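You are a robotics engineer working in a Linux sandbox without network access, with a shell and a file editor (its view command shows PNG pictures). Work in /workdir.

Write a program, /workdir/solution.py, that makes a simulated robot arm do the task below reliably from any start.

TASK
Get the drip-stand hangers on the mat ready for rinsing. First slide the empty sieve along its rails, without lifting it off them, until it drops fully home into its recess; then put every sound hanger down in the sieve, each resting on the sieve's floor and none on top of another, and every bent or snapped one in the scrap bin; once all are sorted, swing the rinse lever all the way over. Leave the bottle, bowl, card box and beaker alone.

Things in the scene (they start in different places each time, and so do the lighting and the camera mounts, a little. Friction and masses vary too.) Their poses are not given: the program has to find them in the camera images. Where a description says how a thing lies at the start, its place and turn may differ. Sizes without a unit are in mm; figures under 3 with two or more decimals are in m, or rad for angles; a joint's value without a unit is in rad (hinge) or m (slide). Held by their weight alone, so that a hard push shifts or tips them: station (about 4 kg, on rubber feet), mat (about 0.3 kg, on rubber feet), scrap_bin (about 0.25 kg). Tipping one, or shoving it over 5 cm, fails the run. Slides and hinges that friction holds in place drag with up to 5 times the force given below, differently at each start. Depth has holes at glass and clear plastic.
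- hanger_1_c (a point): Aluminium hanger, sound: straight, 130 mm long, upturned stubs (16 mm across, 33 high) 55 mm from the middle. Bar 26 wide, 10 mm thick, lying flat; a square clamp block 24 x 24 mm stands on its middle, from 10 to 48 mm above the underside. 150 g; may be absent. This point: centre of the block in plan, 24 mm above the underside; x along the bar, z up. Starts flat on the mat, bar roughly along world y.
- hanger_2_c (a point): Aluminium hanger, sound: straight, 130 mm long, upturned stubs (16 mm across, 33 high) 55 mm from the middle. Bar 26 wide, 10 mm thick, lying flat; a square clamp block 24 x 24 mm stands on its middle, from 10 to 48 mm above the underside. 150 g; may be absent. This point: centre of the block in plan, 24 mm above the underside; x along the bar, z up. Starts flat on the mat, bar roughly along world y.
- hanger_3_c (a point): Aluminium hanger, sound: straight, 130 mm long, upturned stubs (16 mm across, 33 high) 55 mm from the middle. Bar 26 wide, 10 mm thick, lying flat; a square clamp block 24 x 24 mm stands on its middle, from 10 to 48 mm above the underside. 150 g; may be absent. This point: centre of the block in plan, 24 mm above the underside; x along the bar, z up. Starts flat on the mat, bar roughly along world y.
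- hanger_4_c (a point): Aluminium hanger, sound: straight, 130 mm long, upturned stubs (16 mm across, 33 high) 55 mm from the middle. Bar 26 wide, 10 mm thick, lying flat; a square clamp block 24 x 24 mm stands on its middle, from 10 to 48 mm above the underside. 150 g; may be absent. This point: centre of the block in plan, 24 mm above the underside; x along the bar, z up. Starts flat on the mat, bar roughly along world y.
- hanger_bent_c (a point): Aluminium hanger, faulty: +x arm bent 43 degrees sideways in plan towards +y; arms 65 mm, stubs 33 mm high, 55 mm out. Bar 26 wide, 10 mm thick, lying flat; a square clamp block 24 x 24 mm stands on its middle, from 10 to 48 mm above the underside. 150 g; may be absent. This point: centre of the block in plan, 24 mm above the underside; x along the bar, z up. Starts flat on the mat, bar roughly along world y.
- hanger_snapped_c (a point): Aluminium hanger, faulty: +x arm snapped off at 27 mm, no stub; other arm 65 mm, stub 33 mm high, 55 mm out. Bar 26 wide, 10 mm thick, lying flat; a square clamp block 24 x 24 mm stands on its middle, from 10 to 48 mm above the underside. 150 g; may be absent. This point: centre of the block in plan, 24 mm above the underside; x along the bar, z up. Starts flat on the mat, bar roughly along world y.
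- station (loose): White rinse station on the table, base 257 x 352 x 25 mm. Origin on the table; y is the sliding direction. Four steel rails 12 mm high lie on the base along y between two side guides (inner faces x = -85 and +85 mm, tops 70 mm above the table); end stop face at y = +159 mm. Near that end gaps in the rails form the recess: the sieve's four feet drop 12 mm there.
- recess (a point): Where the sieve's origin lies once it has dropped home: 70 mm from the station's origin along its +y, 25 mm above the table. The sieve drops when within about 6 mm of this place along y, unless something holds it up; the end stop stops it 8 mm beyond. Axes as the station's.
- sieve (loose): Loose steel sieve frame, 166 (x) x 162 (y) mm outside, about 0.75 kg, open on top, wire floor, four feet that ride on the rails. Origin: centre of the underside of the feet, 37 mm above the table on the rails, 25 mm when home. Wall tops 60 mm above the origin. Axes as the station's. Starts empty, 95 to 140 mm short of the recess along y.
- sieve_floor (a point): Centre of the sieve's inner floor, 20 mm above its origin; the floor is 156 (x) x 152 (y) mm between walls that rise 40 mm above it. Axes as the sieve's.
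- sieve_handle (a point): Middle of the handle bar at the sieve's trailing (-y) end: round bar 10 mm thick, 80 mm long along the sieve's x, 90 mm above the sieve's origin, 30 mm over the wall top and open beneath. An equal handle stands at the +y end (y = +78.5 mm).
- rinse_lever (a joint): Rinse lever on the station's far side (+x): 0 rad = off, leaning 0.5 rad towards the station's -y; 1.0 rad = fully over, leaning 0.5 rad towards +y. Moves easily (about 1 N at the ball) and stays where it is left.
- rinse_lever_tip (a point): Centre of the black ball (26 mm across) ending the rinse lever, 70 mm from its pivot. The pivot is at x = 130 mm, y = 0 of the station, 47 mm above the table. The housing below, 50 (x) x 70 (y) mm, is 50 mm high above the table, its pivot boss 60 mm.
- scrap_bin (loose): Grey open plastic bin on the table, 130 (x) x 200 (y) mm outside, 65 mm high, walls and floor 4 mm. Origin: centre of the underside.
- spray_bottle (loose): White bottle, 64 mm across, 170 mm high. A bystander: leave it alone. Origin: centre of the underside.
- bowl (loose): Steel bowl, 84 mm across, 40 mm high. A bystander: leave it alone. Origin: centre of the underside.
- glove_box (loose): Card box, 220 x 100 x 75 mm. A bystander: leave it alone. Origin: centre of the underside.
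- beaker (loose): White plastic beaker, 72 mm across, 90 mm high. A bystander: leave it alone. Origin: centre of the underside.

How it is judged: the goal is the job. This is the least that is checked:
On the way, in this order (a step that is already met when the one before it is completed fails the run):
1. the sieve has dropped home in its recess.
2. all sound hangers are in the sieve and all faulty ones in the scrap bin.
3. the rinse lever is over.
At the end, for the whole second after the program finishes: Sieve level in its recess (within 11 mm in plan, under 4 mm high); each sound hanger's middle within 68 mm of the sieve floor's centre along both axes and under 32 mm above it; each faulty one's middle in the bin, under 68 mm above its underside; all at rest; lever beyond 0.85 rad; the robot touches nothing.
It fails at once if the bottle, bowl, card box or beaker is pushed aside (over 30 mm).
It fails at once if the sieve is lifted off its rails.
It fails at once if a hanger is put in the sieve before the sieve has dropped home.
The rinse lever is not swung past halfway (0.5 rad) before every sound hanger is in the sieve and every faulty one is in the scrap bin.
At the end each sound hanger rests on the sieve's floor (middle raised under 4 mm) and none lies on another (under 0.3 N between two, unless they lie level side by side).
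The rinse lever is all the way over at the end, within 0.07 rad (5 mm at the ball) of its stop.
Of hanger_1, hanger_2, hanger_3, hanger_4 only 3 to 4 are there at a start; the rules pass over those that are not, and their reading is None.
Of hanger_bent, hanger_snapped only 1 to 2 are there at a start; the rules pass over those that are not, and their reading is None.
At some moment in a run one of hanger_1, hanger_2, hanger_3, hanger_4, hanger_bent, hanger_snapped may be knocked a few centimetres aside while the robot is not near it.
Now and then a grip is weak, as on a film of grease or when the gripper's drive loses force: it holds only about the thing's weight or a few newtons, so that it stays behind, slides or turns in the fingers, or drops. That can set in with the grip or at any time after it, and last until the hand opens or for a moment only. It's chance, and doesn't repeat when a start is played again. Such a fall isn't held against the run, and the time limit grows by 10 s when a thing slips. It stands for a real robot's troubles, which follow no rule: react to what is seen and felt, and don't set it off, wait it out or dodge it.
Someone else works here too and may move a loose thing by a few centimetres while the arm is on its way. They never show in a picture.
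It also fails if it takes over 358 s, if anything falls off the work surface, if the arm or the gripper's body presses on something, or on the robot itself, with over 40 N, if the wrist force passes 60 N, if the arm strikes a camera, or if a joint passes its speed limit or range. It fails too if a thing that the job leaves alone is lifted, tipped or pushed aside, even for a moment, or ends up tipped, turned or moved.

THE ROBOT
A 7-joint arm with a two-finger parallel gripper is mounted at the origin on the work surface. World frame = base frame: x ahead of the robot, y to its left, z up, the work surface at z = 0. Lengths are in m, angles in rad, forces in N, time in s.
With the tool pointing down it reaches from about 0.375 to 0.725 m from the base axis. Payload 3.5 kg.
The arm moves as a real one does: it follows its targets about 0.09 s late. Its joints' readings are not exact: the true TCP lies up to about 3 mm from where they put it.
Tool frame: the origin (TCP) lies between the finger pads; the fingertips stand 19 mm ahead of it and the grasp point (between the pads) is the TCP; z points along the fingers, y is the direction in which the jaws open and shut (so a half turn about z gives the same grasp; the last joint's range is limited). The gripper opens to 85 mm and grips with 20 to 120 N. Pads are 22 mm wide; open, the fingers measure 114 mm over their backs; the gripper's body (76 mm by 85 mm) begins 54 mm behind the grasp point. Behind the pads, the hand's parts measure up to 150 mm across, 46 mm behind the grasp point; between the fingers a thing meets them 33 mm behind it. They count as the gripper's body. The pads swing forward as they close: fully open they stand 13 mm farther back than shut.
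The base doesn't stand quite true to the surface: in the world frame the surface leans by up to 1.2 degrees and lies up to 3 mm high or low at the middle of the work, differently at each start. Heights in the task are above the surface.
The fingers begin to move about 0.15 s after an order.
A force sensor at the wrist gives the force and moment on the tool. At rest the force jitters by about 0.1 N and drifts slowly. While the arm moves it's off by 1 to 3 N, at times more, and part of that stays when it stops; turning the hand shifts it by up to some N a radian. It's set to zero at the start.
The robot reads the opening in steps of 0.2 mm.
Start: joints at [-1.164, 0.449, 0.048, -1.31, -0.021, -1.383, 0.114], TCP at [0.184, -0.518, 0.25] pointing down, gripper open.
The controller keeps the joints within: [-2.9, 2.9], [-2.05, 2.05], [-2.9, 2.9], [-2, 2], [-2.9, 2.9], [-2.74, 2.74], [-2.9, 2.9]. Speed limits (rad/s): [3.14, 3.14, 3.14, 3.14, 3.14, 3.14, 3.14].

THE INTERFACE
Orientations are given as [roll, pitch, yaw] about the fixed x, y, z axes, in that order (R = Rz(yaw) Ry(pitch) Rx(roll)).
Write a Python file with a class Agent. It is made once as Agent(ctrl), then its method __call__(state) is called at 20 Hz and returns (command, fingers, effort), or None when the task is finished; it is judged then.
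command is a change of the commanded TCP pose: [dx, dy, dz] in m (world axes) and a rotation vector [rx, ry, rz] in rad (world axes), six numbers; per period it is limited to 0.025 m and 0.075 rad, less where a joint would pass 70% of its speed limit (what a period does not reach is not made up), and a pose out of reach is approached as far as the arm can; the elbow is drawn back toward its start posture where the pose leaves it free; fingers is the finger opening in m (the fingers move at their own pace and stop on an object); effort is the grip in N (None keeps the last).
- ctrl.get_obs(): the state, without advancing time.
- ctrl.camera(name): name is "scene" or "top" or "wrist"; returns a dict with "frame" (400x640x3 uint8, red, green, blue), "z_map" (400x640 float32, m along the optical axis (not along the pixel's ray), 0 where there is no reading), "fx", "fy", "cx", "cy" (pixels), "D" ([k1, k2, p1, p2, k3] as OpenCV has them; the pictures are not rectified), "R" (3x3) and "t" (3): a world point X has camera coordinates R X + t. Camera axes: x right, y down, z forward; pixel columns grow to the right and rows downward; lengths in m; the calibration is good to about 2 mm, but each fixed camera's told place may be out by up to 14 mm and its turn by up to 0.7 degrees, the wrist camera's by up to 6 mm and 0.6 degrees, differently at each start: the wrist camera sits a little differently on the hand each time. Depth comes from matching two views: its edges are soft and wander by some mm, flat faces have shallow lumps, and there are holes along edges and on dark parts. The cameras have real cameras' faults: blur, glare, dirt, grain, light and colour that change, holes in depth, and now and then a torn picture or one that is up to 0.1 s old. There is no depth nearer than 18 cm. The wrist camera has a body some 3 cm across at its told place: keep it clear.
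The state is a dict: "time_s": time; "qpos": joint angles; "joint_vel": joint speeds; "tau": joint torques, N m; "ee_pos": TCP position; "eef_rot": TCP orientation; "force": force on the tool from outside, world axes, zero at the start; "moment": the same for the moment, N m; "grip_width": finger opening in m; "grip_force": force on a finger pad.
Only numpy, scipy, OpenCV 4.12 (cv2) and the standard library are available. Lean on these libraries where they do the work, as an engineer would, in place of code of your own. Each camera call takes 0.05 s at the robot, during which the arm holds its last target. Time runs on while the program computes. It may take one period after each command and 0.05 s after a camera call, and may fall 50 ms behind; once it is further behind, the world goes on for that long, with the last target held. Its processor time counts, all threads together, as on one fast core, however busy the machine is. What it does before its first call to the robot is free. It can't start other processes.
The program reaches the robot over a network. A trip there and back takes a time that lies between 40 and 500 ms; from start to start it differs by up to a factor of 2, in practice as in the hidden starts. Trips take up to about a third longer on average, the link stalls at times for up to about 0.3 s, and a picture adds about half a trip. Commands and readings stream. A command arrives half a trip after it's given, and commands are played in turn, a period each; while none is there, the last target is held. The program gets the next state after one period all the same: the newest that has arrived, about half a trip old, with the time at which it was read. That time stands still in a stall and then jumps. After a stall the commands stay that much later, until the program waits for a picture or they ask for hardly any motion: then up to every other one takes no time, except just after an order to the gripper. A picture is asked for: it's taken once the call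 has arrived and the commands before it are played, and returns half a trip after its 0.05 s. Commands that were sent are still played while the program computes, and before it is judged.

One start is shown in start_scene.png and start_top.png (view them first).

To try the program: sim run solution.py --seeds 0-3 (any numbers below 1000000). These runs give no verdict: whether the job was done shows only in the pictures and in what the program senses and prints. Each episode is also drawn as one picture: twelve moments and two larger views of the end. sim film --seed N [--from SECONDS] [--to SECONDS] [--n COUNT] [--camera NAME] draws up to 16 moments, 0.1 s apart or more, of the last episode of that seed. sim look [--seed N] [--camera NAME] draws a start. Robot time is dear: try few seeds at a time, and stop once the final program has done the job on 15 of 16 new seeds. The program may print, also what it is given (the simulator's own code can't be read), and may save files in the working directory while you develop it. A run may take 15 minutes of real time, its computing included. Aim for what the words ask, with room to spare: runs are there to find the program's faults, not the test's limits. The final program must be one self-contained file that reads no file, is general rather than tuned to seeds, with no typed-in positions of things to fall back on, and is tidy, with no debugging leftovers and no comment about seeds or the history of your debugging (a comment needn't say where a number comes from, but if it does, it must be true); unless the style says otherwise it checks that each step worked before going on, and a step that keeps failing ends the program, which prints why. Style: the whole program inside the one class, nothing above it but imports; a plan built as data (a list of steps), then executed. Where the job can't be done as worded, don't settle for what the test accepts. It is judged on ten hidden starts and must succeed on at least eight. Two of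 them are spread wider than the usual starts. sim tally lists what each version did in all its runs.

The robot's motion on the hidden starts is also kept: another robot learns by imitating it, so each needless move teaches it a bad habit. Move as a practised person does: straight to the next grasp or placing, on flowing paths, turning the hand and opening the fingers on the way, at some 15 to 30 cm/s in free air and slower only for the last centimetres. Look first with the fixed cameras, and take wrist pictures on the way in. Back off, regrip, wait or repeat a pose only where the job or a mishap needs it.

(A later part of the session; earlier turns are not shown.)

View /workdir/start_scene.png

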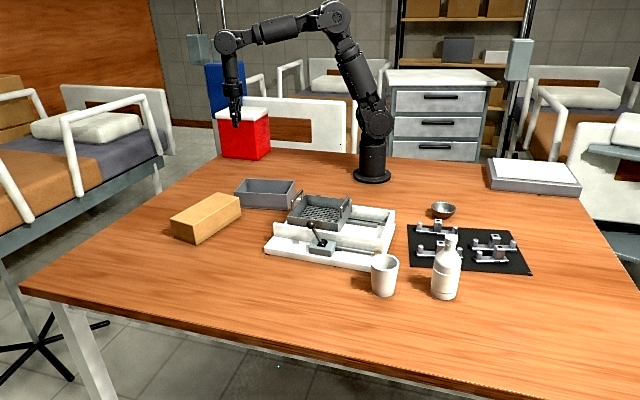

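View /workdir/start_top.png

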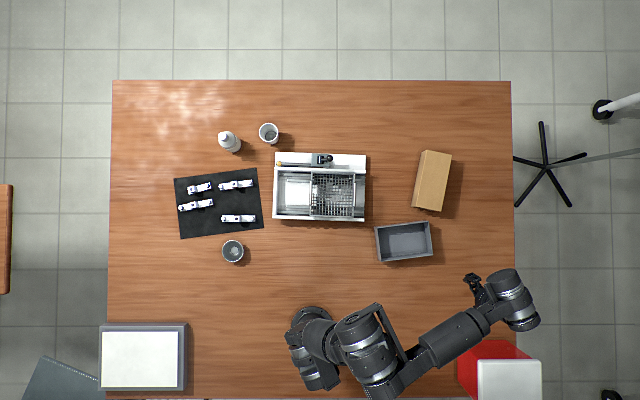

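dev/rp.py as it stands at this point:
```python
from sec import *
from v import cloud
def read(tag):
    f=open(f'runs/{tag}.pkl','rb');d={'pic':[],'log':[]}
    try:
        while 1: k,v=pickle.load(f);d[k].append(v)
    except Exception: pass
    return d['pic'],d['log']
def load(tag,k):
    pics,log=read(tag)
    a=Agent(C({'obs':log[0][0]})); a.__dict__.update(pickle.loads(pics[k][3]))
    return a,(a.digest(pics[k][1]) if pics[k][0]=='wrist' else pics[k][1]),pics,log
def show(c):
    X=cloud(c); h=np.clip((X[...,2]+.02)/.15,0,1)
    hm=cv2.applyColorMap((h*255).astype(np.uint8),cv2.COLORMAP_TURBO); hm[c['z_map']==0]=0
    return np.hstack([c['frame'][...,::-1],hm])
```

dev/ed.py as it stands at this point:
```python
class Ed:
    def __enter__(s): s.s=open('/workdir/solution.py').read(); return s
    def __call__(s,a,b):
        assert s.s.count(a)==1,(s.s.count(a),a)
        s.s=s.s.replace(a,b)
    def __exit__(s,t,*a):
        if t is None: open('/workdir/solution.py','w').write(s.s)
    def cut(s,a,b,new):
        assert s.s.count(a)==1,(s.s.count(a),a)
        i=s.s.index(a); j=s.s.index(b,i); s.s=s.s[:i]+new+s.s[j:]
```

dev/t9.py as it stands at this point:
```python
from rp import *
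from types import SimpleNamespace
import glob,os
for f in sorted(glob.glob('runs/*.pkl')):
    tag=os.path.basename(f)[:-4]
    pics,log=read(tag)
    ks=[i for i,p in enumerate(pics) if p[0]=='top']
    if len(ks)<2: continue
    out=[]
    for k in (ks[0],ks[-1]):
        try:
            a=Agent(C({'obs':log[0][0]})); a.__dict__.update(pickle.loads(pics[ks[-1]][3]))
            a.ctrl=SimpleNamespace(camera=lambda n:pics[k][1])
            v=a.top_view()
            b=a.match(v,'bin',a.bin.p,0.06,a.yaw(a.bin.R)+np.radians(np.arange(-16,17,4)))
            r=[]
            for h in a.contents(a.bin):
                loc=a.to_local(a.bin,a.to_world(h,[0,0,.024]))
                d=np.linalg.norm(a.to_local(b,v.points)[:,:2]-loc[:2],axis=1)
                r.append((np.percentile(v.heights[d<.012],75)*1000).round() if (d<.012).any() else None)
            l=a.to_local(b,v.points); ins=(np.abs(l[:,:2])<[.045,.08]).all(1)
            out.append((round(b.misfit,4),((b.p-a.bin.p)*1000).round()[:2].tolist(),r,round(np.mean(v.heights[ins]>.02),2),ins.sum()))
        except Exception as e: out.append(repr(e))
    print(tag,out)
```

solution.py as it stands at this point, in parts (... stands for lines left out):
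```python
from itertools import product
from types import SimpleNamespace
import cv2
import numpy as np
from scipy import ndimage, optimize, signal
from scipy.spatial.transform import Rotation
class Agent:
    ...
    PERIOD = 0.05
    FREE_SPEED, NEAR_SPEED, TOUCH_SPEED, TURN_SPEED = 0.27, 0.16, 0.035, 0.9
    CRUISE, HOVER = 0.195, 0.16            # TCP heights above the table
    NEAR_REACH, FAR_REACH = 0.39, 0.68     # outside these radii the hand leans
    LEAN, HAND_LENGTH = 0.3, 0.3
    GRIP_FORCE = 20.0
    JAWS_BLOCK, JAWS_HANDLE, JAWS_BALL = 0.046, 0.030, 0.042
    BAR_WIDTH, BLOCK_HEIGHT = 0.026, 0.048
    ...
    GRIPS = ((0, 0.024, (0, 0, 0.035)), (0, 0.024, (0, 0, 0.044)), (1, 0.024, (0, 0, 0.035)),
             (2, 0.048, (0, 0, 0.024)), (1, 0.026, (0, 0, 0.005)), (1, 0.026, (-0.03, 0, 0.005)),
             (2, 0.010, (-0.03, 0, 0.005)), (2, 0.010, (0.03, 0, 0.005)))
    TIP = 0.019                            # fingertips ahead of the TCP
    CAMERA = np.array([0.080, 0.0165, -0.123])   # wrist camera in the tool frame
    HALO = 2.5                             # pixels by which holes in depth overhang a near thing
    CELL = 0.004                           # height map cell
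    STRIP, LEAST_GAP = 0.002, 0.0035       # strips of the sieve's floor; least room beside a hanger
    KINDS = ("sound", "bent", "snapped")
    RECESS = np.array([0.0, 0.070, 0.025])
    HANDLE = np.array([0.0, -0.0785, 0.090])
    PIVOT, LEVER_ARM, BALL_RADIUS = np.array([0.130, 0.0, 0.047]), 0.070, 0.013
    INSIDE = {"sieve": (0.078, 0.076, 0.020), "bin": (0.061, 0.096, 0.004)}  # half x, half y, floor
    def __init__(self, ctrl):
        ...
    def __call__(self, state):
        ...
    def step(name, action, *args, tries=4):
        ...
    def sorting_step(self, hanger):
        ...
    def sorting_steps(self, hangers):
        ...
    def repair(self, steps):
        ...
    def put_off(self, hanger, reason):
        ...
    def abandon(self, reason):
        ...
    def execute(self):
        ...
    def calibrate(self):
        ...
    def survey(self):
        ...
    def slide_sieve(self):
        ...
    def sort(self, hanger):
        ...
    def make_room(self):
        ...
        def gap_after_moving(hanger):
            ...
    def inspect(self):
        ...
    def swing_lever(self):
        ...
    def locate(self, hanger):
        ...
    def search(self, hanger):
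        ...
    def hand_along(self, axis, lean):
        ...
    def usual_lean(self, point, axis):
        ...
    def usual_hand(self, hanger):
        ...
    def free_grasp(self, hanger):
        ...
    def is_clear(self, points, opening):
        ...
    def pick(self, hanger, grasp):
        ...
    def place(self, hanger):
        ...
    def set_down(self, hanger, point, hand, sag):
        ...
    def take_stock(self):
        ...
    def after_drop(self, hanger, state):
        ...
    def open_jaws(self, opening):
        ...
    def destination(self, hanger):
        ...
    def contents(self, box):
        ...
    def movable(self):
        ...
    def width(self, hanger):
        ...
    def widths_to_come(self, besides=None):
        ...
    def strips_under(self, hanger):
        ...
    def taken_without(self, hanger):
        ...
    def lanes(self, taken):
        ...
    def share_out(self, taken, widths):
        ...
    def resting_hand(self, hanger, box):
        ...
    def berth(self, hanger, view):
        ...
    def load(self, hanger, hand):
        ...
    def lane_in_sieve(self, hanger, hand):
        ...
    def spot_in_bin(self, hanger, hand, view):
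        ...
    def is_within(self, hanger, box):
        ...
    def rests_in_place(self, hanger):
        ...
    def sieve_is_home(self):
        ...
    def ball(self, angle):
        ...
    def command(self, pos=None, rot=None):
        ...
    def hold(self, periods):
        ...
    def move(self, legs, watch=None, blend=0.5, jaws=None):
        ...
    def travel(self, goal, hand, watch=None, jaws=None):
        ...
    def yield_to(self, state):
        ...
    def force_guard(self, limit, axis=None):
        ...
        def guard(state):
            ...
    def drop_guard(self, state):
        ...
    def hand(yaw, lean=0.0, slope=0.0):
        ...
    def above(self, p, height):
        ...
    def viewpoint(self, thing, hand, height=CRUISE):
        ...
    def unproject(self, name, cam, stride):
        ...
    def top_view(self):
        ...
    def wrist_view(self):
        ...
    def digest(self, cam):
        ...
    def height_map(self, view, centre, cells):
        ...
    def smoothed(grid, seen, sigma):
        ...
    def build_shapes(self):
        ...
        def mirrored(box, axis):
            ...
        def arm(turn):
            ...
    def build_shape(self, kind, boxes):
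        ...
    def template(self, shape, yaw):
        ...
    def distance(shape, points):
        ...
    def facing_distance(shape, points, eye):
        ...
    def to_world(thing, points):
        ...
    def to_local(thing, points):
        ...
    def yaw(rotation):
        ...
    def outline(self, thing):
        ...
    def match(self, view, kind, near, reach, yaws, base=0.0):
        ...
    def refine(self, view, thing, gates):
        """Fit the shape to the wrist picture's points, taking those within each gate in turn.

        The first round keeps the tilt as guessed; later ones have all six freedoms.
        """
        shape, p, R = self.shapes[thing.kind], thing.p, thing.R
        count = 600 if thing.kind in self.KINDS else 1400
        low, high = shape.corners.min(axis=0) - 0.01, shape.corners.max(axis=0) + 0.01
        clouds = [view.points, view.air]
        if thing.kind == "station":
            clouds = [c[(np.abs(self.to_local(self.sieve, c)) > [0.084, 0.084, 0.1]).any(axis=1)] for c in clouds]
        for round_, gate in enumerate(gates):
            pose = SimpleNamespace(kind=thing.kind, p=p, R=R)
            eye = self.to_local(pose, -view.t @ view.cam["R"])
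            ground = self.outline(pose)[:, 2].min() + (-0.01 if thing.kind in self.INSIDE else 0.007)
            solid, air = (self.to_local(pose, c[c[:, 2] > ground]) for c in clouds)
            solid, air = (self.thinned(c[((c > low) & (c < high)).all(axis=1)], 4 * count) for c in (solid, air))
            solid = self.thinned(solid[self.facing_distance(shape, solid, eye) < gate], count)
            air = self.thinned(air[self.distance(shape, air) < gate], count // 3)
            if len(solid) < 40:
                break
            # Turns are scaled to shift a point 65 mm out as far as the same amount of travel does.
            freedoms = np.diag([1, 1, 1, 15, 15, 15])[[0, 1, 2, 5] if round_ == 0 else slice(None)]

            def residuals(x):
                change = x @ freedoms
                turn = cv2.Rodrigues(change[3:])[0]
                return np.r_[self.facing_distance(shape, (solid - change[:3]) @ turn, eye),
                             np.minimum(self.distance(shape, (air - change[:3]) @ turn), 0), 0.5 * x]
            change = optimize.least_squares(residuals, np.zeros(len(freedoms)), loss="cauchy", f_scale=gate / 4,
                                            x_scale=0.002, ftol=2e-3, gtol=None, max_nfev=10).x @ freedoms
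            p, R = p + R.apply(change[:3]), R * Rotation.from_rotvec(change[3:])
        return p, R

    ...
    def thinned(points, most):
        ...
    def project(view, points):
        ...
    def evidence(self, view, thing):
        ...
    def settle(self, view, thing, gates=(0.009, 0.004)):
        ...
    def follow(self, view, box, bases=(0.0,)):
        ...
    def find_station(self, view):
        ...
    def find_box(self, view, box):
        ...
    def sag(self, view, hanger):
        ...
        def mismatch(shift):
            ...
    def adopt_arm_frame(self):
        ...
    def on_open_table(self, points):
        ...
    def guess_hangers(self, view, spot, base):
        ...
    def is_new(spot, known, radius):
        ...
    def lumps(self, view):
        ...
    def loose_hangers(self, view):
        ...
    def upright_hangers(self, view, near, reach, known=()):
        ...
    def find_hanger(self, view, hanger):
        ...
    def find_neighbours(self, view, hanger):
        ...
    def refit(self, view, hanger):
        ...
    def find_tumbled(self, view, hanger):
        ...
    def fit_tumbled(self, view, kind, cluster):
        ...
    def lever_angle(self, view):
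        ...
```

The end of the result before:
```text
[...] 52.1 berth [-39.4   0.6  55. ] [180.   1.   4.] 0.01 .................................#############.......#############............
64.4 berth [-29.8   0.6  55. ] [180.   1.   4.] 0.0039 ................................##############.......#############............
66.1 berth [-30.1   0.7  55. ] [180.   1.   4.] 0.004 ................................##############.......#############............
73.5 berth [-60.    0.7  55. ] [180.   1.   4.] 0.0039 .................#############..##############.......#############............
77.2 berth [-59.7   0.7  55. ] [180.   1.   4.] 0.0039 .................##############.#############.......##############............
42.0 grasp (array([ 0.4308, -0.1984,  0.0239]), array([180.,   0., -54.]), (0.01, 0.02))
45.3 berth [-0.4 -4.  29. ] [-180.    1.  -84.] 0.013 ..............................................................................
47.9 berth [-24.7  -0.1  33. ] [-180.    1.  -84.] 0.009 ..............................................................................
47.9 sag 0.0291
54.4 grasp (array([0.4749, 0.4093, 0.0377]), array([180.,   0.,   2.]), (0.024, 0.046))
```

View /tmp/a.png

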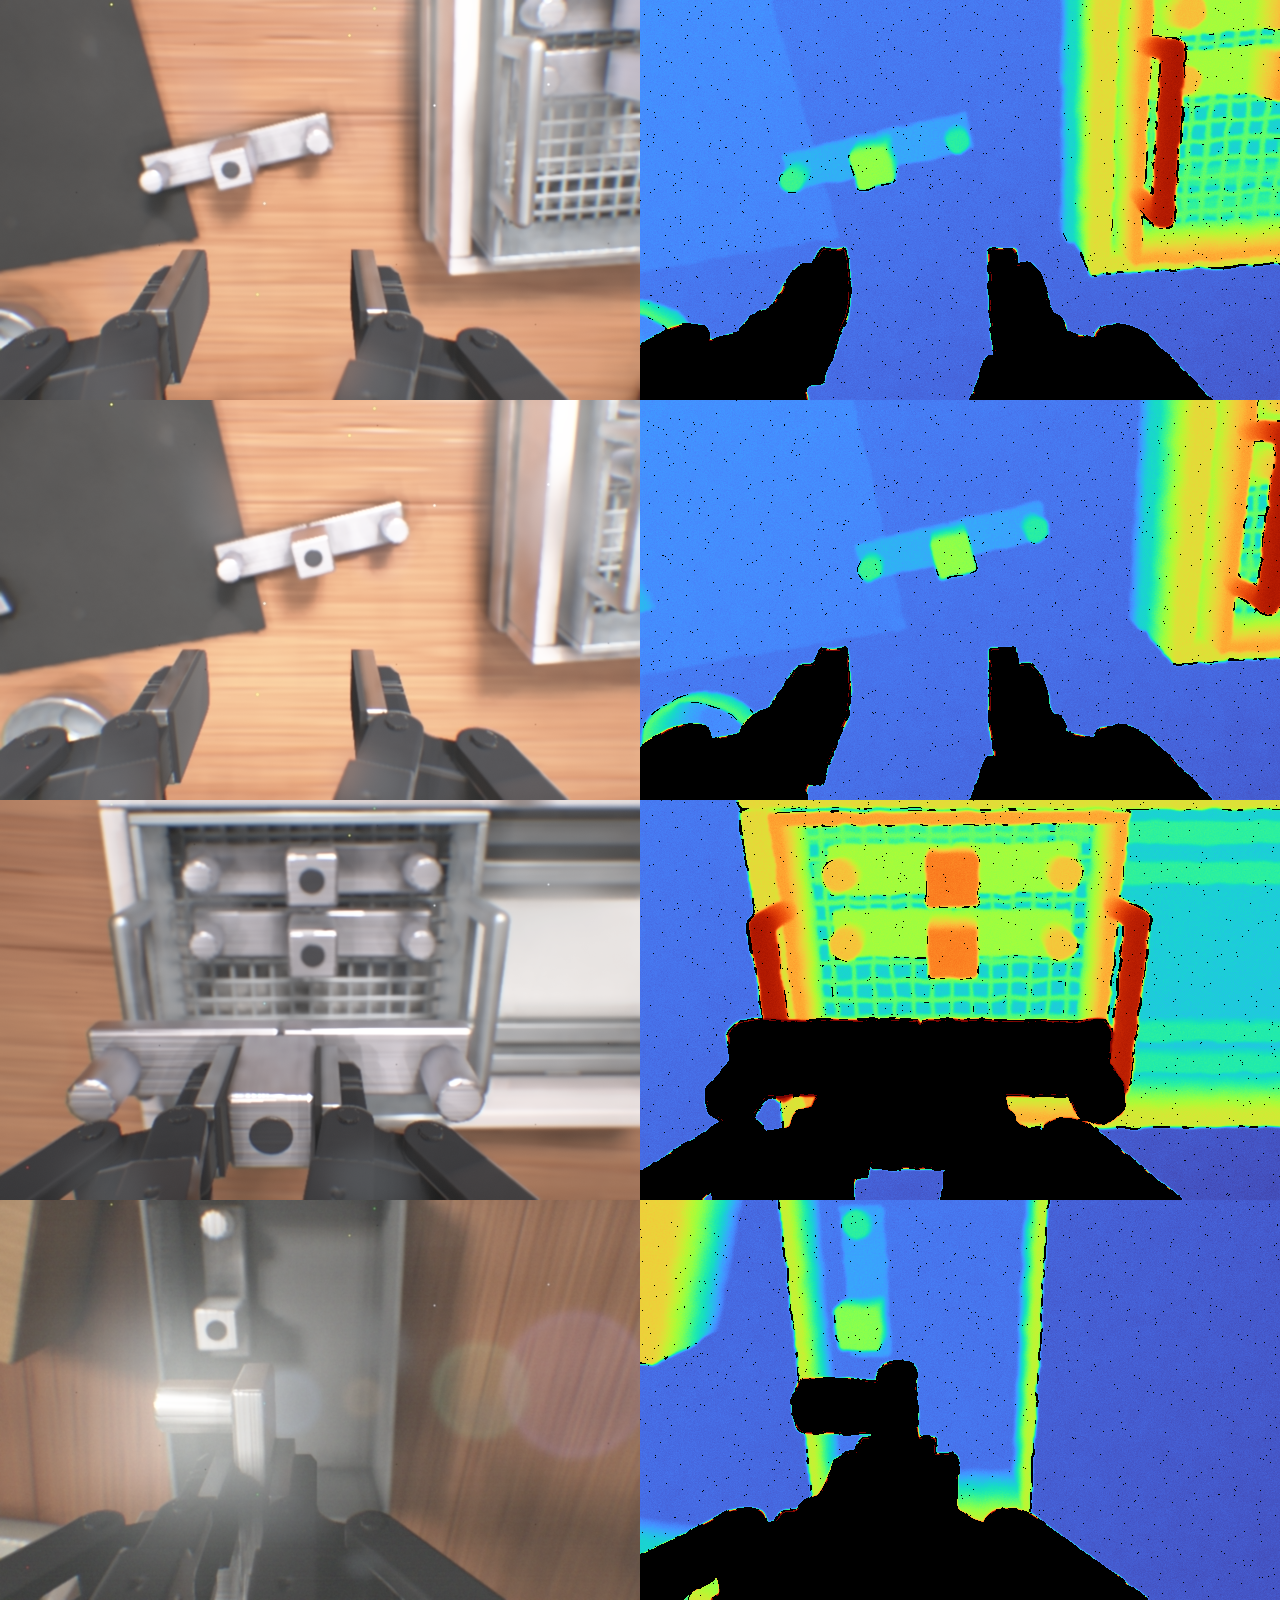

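```bash
cd /workdir/dev && grep "fit.*sieve" runs/22150579_85.txt | head -14 | cut -c1-120; cat > t11.py <<'E'
from rp import *
from types import SimpleNamespace
import matplotlib; matplotlib.use('Agg'); import matplotlib.pyplot as P
a,v,pics,log=load('22150579_85',16)
f=a.settle(v,SimpleNamespace(kind='sieve',p=a.sieve.p,R=a.sieve.R),(.005,.003))
print(f.p,f.confirmed,f.refuted)
for dx in (-4,-3,-2,-1,0,1,2,3,4):
    g=SimpleNamespace(kind='sieve',p=f.p+[dx/1000,0,0],R=f.R); e=a.evidence(v,g); a.settle(v,g,(.005,.003)); print(dx,np.round(e,2),(g.p*1000).round(1),round(g.confirmed,2),round(g.refuted,2))
sh=a.shapes['sieve']
pix,loc=a.project(v,a.to_world(f,sh.skin)); n=sh.normals@(v.cam['R']@f.R.as_matrix()).T
fa=np.sum(loc*n,1)<-.35*np.linalg.norm(loc,axis=1)
d=v.cam['z_map'][np.clip(pix[:,1].round().astype(int),0,399),np.clip(pix[:,0].round().astype(int),0,639)]
fig,ax=P.subplots(2,2,figsize=(16,12));ax=ax.ravel()
ax[0].imshow(v.cam['z_map'],vmin=.2,vmax=.33)
b=d-loc[:,2]
ax[0].scatter(*pix[fa].T,c=np.where(b[fa]>.005,'r',np.where(abs(b[fa])<.004,'w','k')),s=5)
l=a.to_local(f,v.points)*1000; ar=a.to_local(f,v.air)*1000; s=sh.skin*1000
m=abs(l[:,1])<50; ax[1].plot(l[m,0],l[m,2],'.',ms=1); m=abs(ar[:,1])<50; ax[1].plot(ar[m,0],ar[m,2],'g.',ms=1);m=abs(s[:,1])<50; ax[1].plot(s[m,0],s[m,2],'r.',ms=3); ax[1].set_xlim(-105,105)
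m=abs(l[:,0])<50; ax[2].plot(l[m,1],l[m,2],'.',ms=1); m=abs(s[:,0])<50; ax[2].plot(s[m,1],s[m,2],'r.',ms=3);ax[2].set_xlim(-105,105)
m=l[:,2]>50; ax[3].plot(l[m,0],l[m,1],'.',ms=1); m=s[:,2]>55; ax[3].plot(s[m,0],s[m,1],'r.',ms=3)
P.tight_layout();P.savefig('/tmp/a.png',dpi=80)
E
python3 t11.py
```

View /tmp/a.png

```text
4.4   fit 2 sieve [ 536.5 -236.4   34.6] [ 0.6 -1.   1.4] 0.26 0.3 [-5.1  7.9 -1.8]
4.4   fit 2 sieve [ 533.8 -233.3   34.5] [ 0.6 -1.   3.8] 0.56 0.0 [-7.7 11.1 -1.9]
10.2   fit 3 sieve [523.  -96.9  33. ] [ 0.6 -1.4  4.1] 0.2 0.46 [-1.6  1.8 -3.1]
10.2   fit 3 sieve [523.2 -96.7  24.3] [ 0.6 -0.9  4.2] 0.73 0.01 [ -1.6   1.9 -11.8]
36.0   fit 8 sieve [523.2 -97.1  25.4] [ 0.7 -0.9  4.2] 0.66 0.0 [-0.  -0.4  1.1]
48.5   fit 10 sieve [522.2 -96.9  24.4] [ 0.6 -0.9  4.3] 0.69 0.01 [-0.9  0.3 -0.9]
55.6   fit 12 sieve [524.1 -96.8  24.1] [ 0.6 -0.9  3.9] 0.38 0.01 [ 1.8 -0.1 -0.3]
72.3   fit 16 sieve [525.2 -96.9  24.1] [ 0.6 -1.   4. ] 0.27 0.1 [ 1.1 -0.1 -0. ]
72.3   fit 16 sieve [525.3 -96.9  24.1] [ 0.6 -1.   4. ] 0.26 0.12 [ 1.2 -0.1  0. ]
72.3   fit 16 sieve [521.9 -97.5  34.2] [ 0.6 -1.6  4.5] 0.04 0.37 [-2.1 -0.4 10.1]
72.3   fit 16 sieve [525.3 -96.9  24.1] [ 0.6 -1.   4. ] 0.26 0.12 [ 1.2 -0.1  0. ]
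72.3   fit 16 sieve [521.9 -97.5  34.2] [ 0.6 -1.6  4.5] 0.04 0.37 [-2.1 -0.4 10.1]
73.0   fit 17 sieve [525.6 -96.8  24.1] [ 0.6 -1.1  4. ] 0.25 0.14 [ 1.5 -0.1 -0. ]
73.0   fit 17 sieve [525.5 -96.8  24.1] [ 0.6 -1.   4. ] 0.25 0.14 [ 1.4 -0.1 -0. ]
Traceback (most recent call last):
  File "/workdir/dev/t11.py", line 3, in <module>
    import matplotlib; matplotlib.use('Agg'); import matplotlib.pyplot as P
    ^^^^^^^^^^^^^^^^^
ModuleNotFoundError: No module named 'matplotlib'
```

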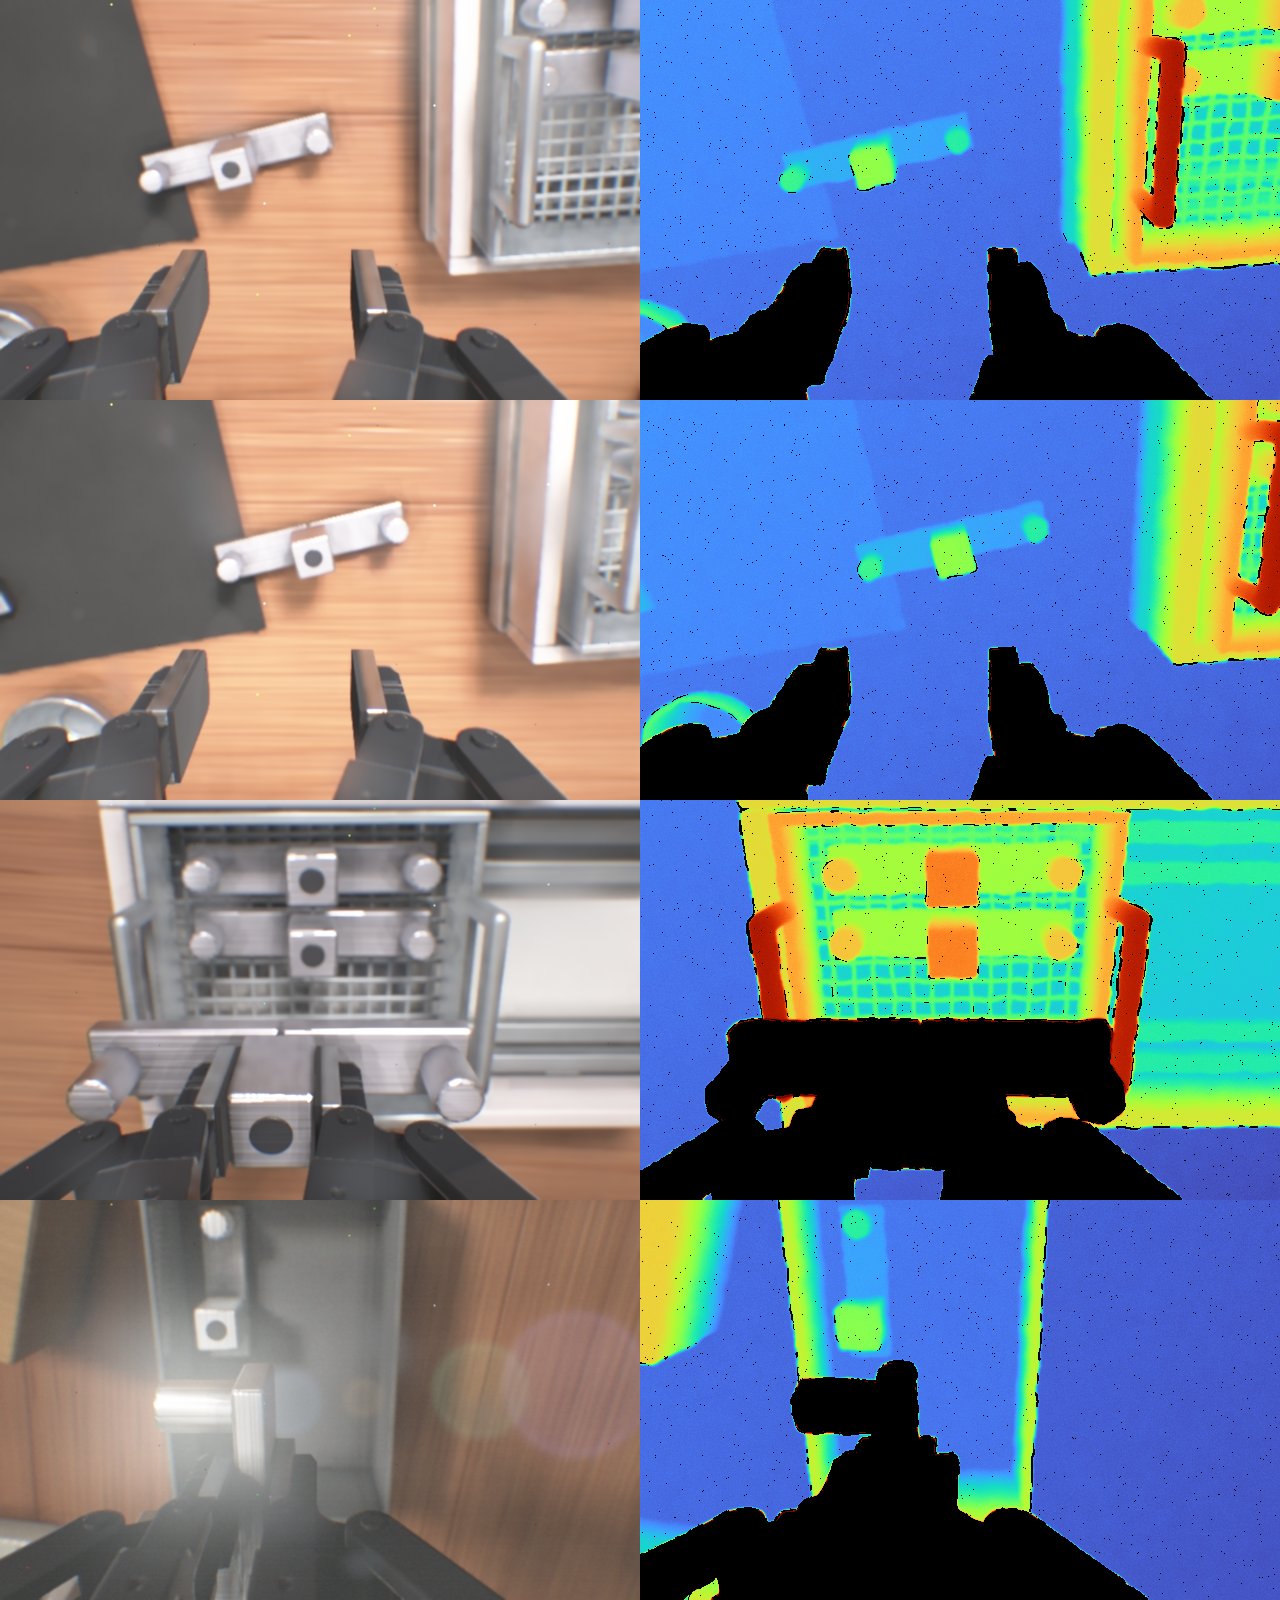

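```bash
cd /workdir/dev && python3 - <<'E'
s=open('t11.py').read()
s=s.replace("import matplotlib; matplotlib.use('Agg'); import matplotlib.pyplot as P\n","")
s=s[:s.index('fig,ax')]+'''
b=d-loc[:,2]
im=cv2.resize(show(v.cam)[:,640:],None,fx=2,fy=2)
for p,x in zip(pix[fa],b[fa]): cv2.circle(im,tuple((p*2).round().astype(int)),2,(255,0,255) if x>.005 else (255,255,255) if abs(x)<.004 else (0,0,0),-1)
l=a.to_local(f,v.points)*1000; ar=a.to_local(f,v.air)*1000; s=sh.skin*1000
g=np.full((600,1280,3),255,np.uint8)
for c,col in((l,(255,0,0)),(ar,(0,160,0)),(s,(0,0,255))):
    for p in c[abs(c[:,1])<50]: cv2.circle(g,(int(640+p[0]*6),int(560-p[2]*6)),1,col,-1)
cv2.imwrite('/tmp/a.png',np.vstack([im,g]))
'''
open('t11.py','w').write(s)
E
python3 t11.py
```

View /tmp/a.png

```text
[ 0.5252 -0.0969  0.0241] 0.2727272727272727 0.10227272727272728
-4 [0.36 0.02] [524.  -97.   24.2] 0.4 0.0
-3 [0.39 0.01] [524.5 -97.   24.1] 0.39 0.01
-2 [0.4 0. ] [525.4 -96.9  24.1] 0.26 0.12
-1 [0.4 0. ] [525.4 -96.9  24.1] 0.27 0.11
0 [0.27 0.1 ] [525.3 -96.9  24.1] 0.27 0.1
1 [0.23 0.15] [525.3 -96.9  24.1] 0.27 0.11
2 [0.23 0.15] [525.4 -96.9  24.1] 0.27 0.12
3 [0.22 0.16] [523.5 -97.   24.2] 0.4 0.0
4 [0.22 0.18] [524.  -97.   24.1] 0.4 0.0
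```

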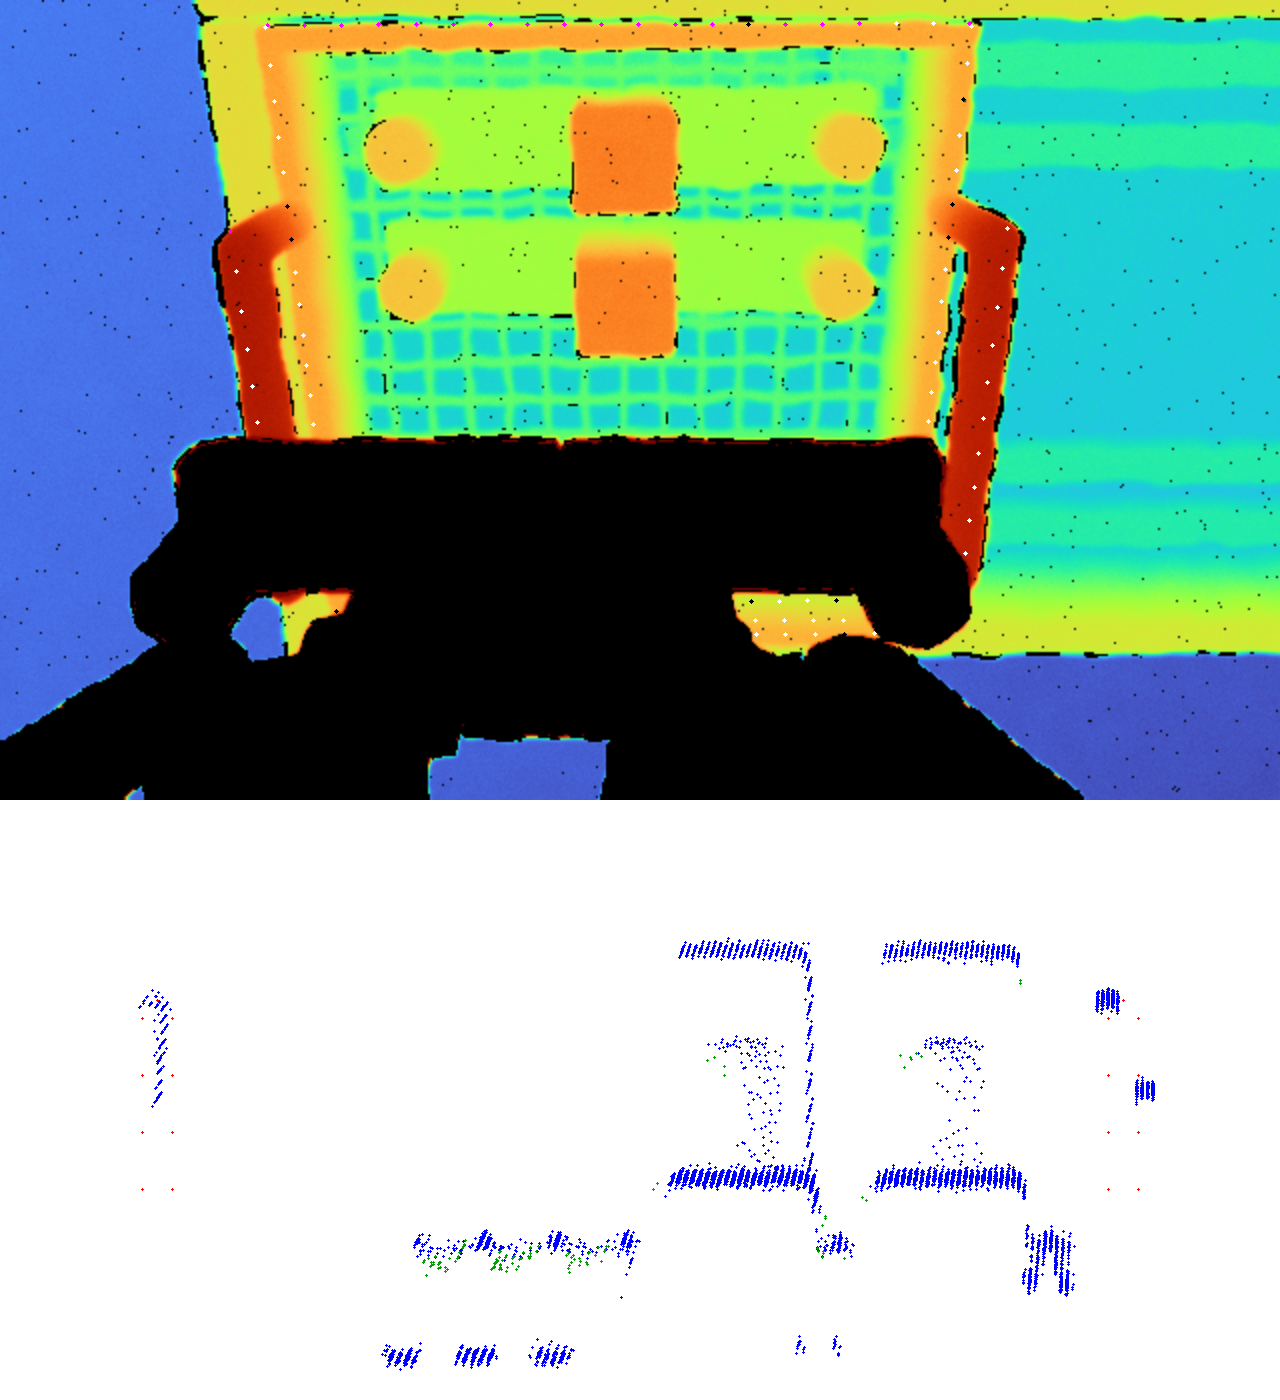

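```bash
cd /workdir/dev && cat sec.py | head -20; cat > t12.py <<'E'
from rp import *
from types import SimpleNamespace
import glob,os,re,sys
from multiprocessing import Pool
def one(f):
    tag=os.path.basename(f)[:-4]; pics,log=read(tag); out=[]
    ks=sorted({int(m) for m in re.findall(r'fit (\d+) sieve',open(f[:-4]+'.txt').read())})
    for k in ks:
        if k>=len(pics) or pics[k][0]!='wrist': continue
        a=Agent(C({'obs':log[0][0]})); a.__dict__.update(pickle.loads(pics[k][3])); v=a.digest(pics[k][1])
        p0=a.sieve.p.copy(); ok=a.find_station(v); e=a.evidence(v,a.sieve); es=a.evidence(v,a.station)
        out.append((tag,k,ok,*e,*es,*(a.to_local(a.station,a.sieve.p)*1000)))
    return out
if __name__=='__main__':
    R=sum(Pool(4).map(one,sorted(glob.glob('runs/*.pkl'))),[])
    A=np.array([r[2:] for r in R],float); print(len(A),'ok',A[:,0].sum())
    r=A[:,2]/np.maximum(A[:,1],1e-3); print('sieve ratio pct',np.percentile(r,[50,90,95,98,100]).round(3),'conf',np.percentile(A[:,1],[0,2,10]).round(2))
    r2=A[:,4]/np.maximum(A[:,3],1e-3); print('station ratio',np.percentile(r2,[50,90,95,98,100]).round(3),'conf',np.percentile(A[:,3],[0,2,10]).round(2))
    h=A[:,6]>50; print('home x',np.percentile(A[h,5],[0,5,50,95,100]).round(1),'y',np.percentile(A[h,6],[0,5,50,95,100]).round(1),'z',np.percentile(A[h,7],[0,5,50,95,100]).round(1))
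    for x,a,b in zip(R,r,r2):
        if a>.1 or b>.08 or not x[2] or x[5]<.08: print(x[:3],np.round(x[3:],2))
E
export OMP_NUM_THREADS=1 OPENBLAS_NUM_THREADS=1; python3 t12.py; python3 - <<'E'
from ed import Ed
with Ed() as rep:
    rep("""        for round_, gate in""","""        if thing.kind == "sieve":       # the tops of the station's side guides lie close against its walls
            clouds = [c[np.abs(self.to_local(self.station, c)[:, 2] - 0.070) > 0.005] for c in clouds]
        for round_, gate in""")
E
python3 t12.py
```

```text
from t1 import *
def sec(a,v,t,lim=.2):
    out=[]
    for ax in (0,1):
        im=np.zeros((450,900,3),np.uint8)
        px=lambda P:np.c_[450+P[:,ax]*4000,430-P[:,2]*4000].astype(int)
        S=a.shapes[t.kind]
        for c,h in zip(S.centres,S.halves):
            q=px(np.array([c-h,c+h]));cv2.rectangle(im,tuple(map(int,q[0])),tuple(map(int,q[1])),(0,160,0),1)
        for P,col in((v.points,(255,255,255)),(v.air,(0,0,255))):
            L=a.to_local(t,P);L=L[np.abs(L[:,1-ax])<.03];q=px(L);q=q[(q[:,0]>=0)&(q[:,0]<900)&(q[:,1]>=0)&(q[:,1]<450)];im[q[:,1],q[:,0]]=col
        out.append(im)
    return np.hstack(out)
if __name__=='__main__':
    pics,log=pickle.load(open('ex.pkl','rb'));a=make(0);rows=[]
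    for k in (1,3):
        v=a.digest(pics[k][0]);t=a.settle(v,a.match(v,'sieve',a.sieve.p,.05,[-.05],.037));rows.append(sec(a,v,t))
    v=a.digest(pics[4][0]);t=next(a.upright_hangers(v,np.array([.54,.3,0]),.05));t.kind='sound';rows.append(sec(a,v,t))
    cv2.imwrite('a.png',np.vstack(rows))
207 ok 201.0
sieve ratio pct [0.013 0.059 0.085 0.104 0.167] conf [0.22 0.23 0.26]
station ratio [0.    0.003 0.005 0.01  0.097] conf [0.09 0.12 0.15]
home x [-1.8 -1.4  0.5  2.7  6.3] y [63.7 69.9 71.1 74.1 76.5] z [24.4 24.6 24.8 25.  25.3]
('20519972_85', 15, True) [ 0.24  0.03  0.19  0.    1.7  69.94 24.97]
('20551528_85', 2, True) [  0.62   0.01   0.09   0.01  -0.41 -65.49  36.95]
('21092788_65', 16, True) [ 0.25  0.03  0.21  0.    1.71 70.47 24.94]
('21092788_65', 18, True) [ 0.22  0.04  0.16  0.    2.23 73.69 25.35]
('21092810_10', 20, True) [ 0.24  0.03  0.17  0.    0.9  74.74 24.9 ]
('21092812_87', 15, True) [ 0.26  0.03  0.21  0.    0.86 70.38 24.72]
('22150579_85', 16, False) [ 0.4   0.    0.2   0.    1.83 71.26 24.85]
('22150579_85', 17, False) [ 0.4   0.    0.2   0.    1.83 71.26 24.85]
('22150579_85', 18, False) [ 0.4   0.    0.2   0.    1.83 71.26 24.85]
('22150579_85', 19, False) [ 0.4   0.    0.2   0.    1.83 71.26 24.85]
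('22150579_85', 20, False) [ 0.39  0.    0.2   0.    1.83 71.26 24.85]
('22150579_85', 21, False) [ 0.39  0.01  0.2   0.    1.83 71.26 24.85]
('22150830_78', 17, True) [ 0.26  0.03  0.2   0.    0.02 74.39 24.87]
207 ok 207.0
sieve ratio pct [0.013 0.056 0.067 0.104 0.186] conf [0.23 0.23 0.26]
station ratio [0.    0.003 0.008 0.014 0.091] conf [0.09 0.12 0.15]
home x [-1.7 -1.3  0.5  2.4  3.4] y [69.2 69.9 71.  73.6 76.5] z [24.5 24.6 24.8 25.  25.1]
('20519972_85', 15, True) [ 0.24  0.03  0.19  0.    2.56 69.84 24.81]
('20551528_85', 2, True) [  0.62   0.01   0.09   0.01  -0.42 -65.5   36.96]
('21092788_65', 18, True) [ 0.23  0.04  0.16  0.    1.5  70.98 25.07]
('21092810_10', 20, True) [ 0.24  0.03  0.17  0.    1.43 74.66 24.83]
('21092812_87', 15, True) [ 0.26  0.03  0.21  0.   -0.11 70.43 24.7 ]
('22150830_78', 17, True) [ 0.26  0.03  0.19  0.    0.12 70.85 24.75]
```

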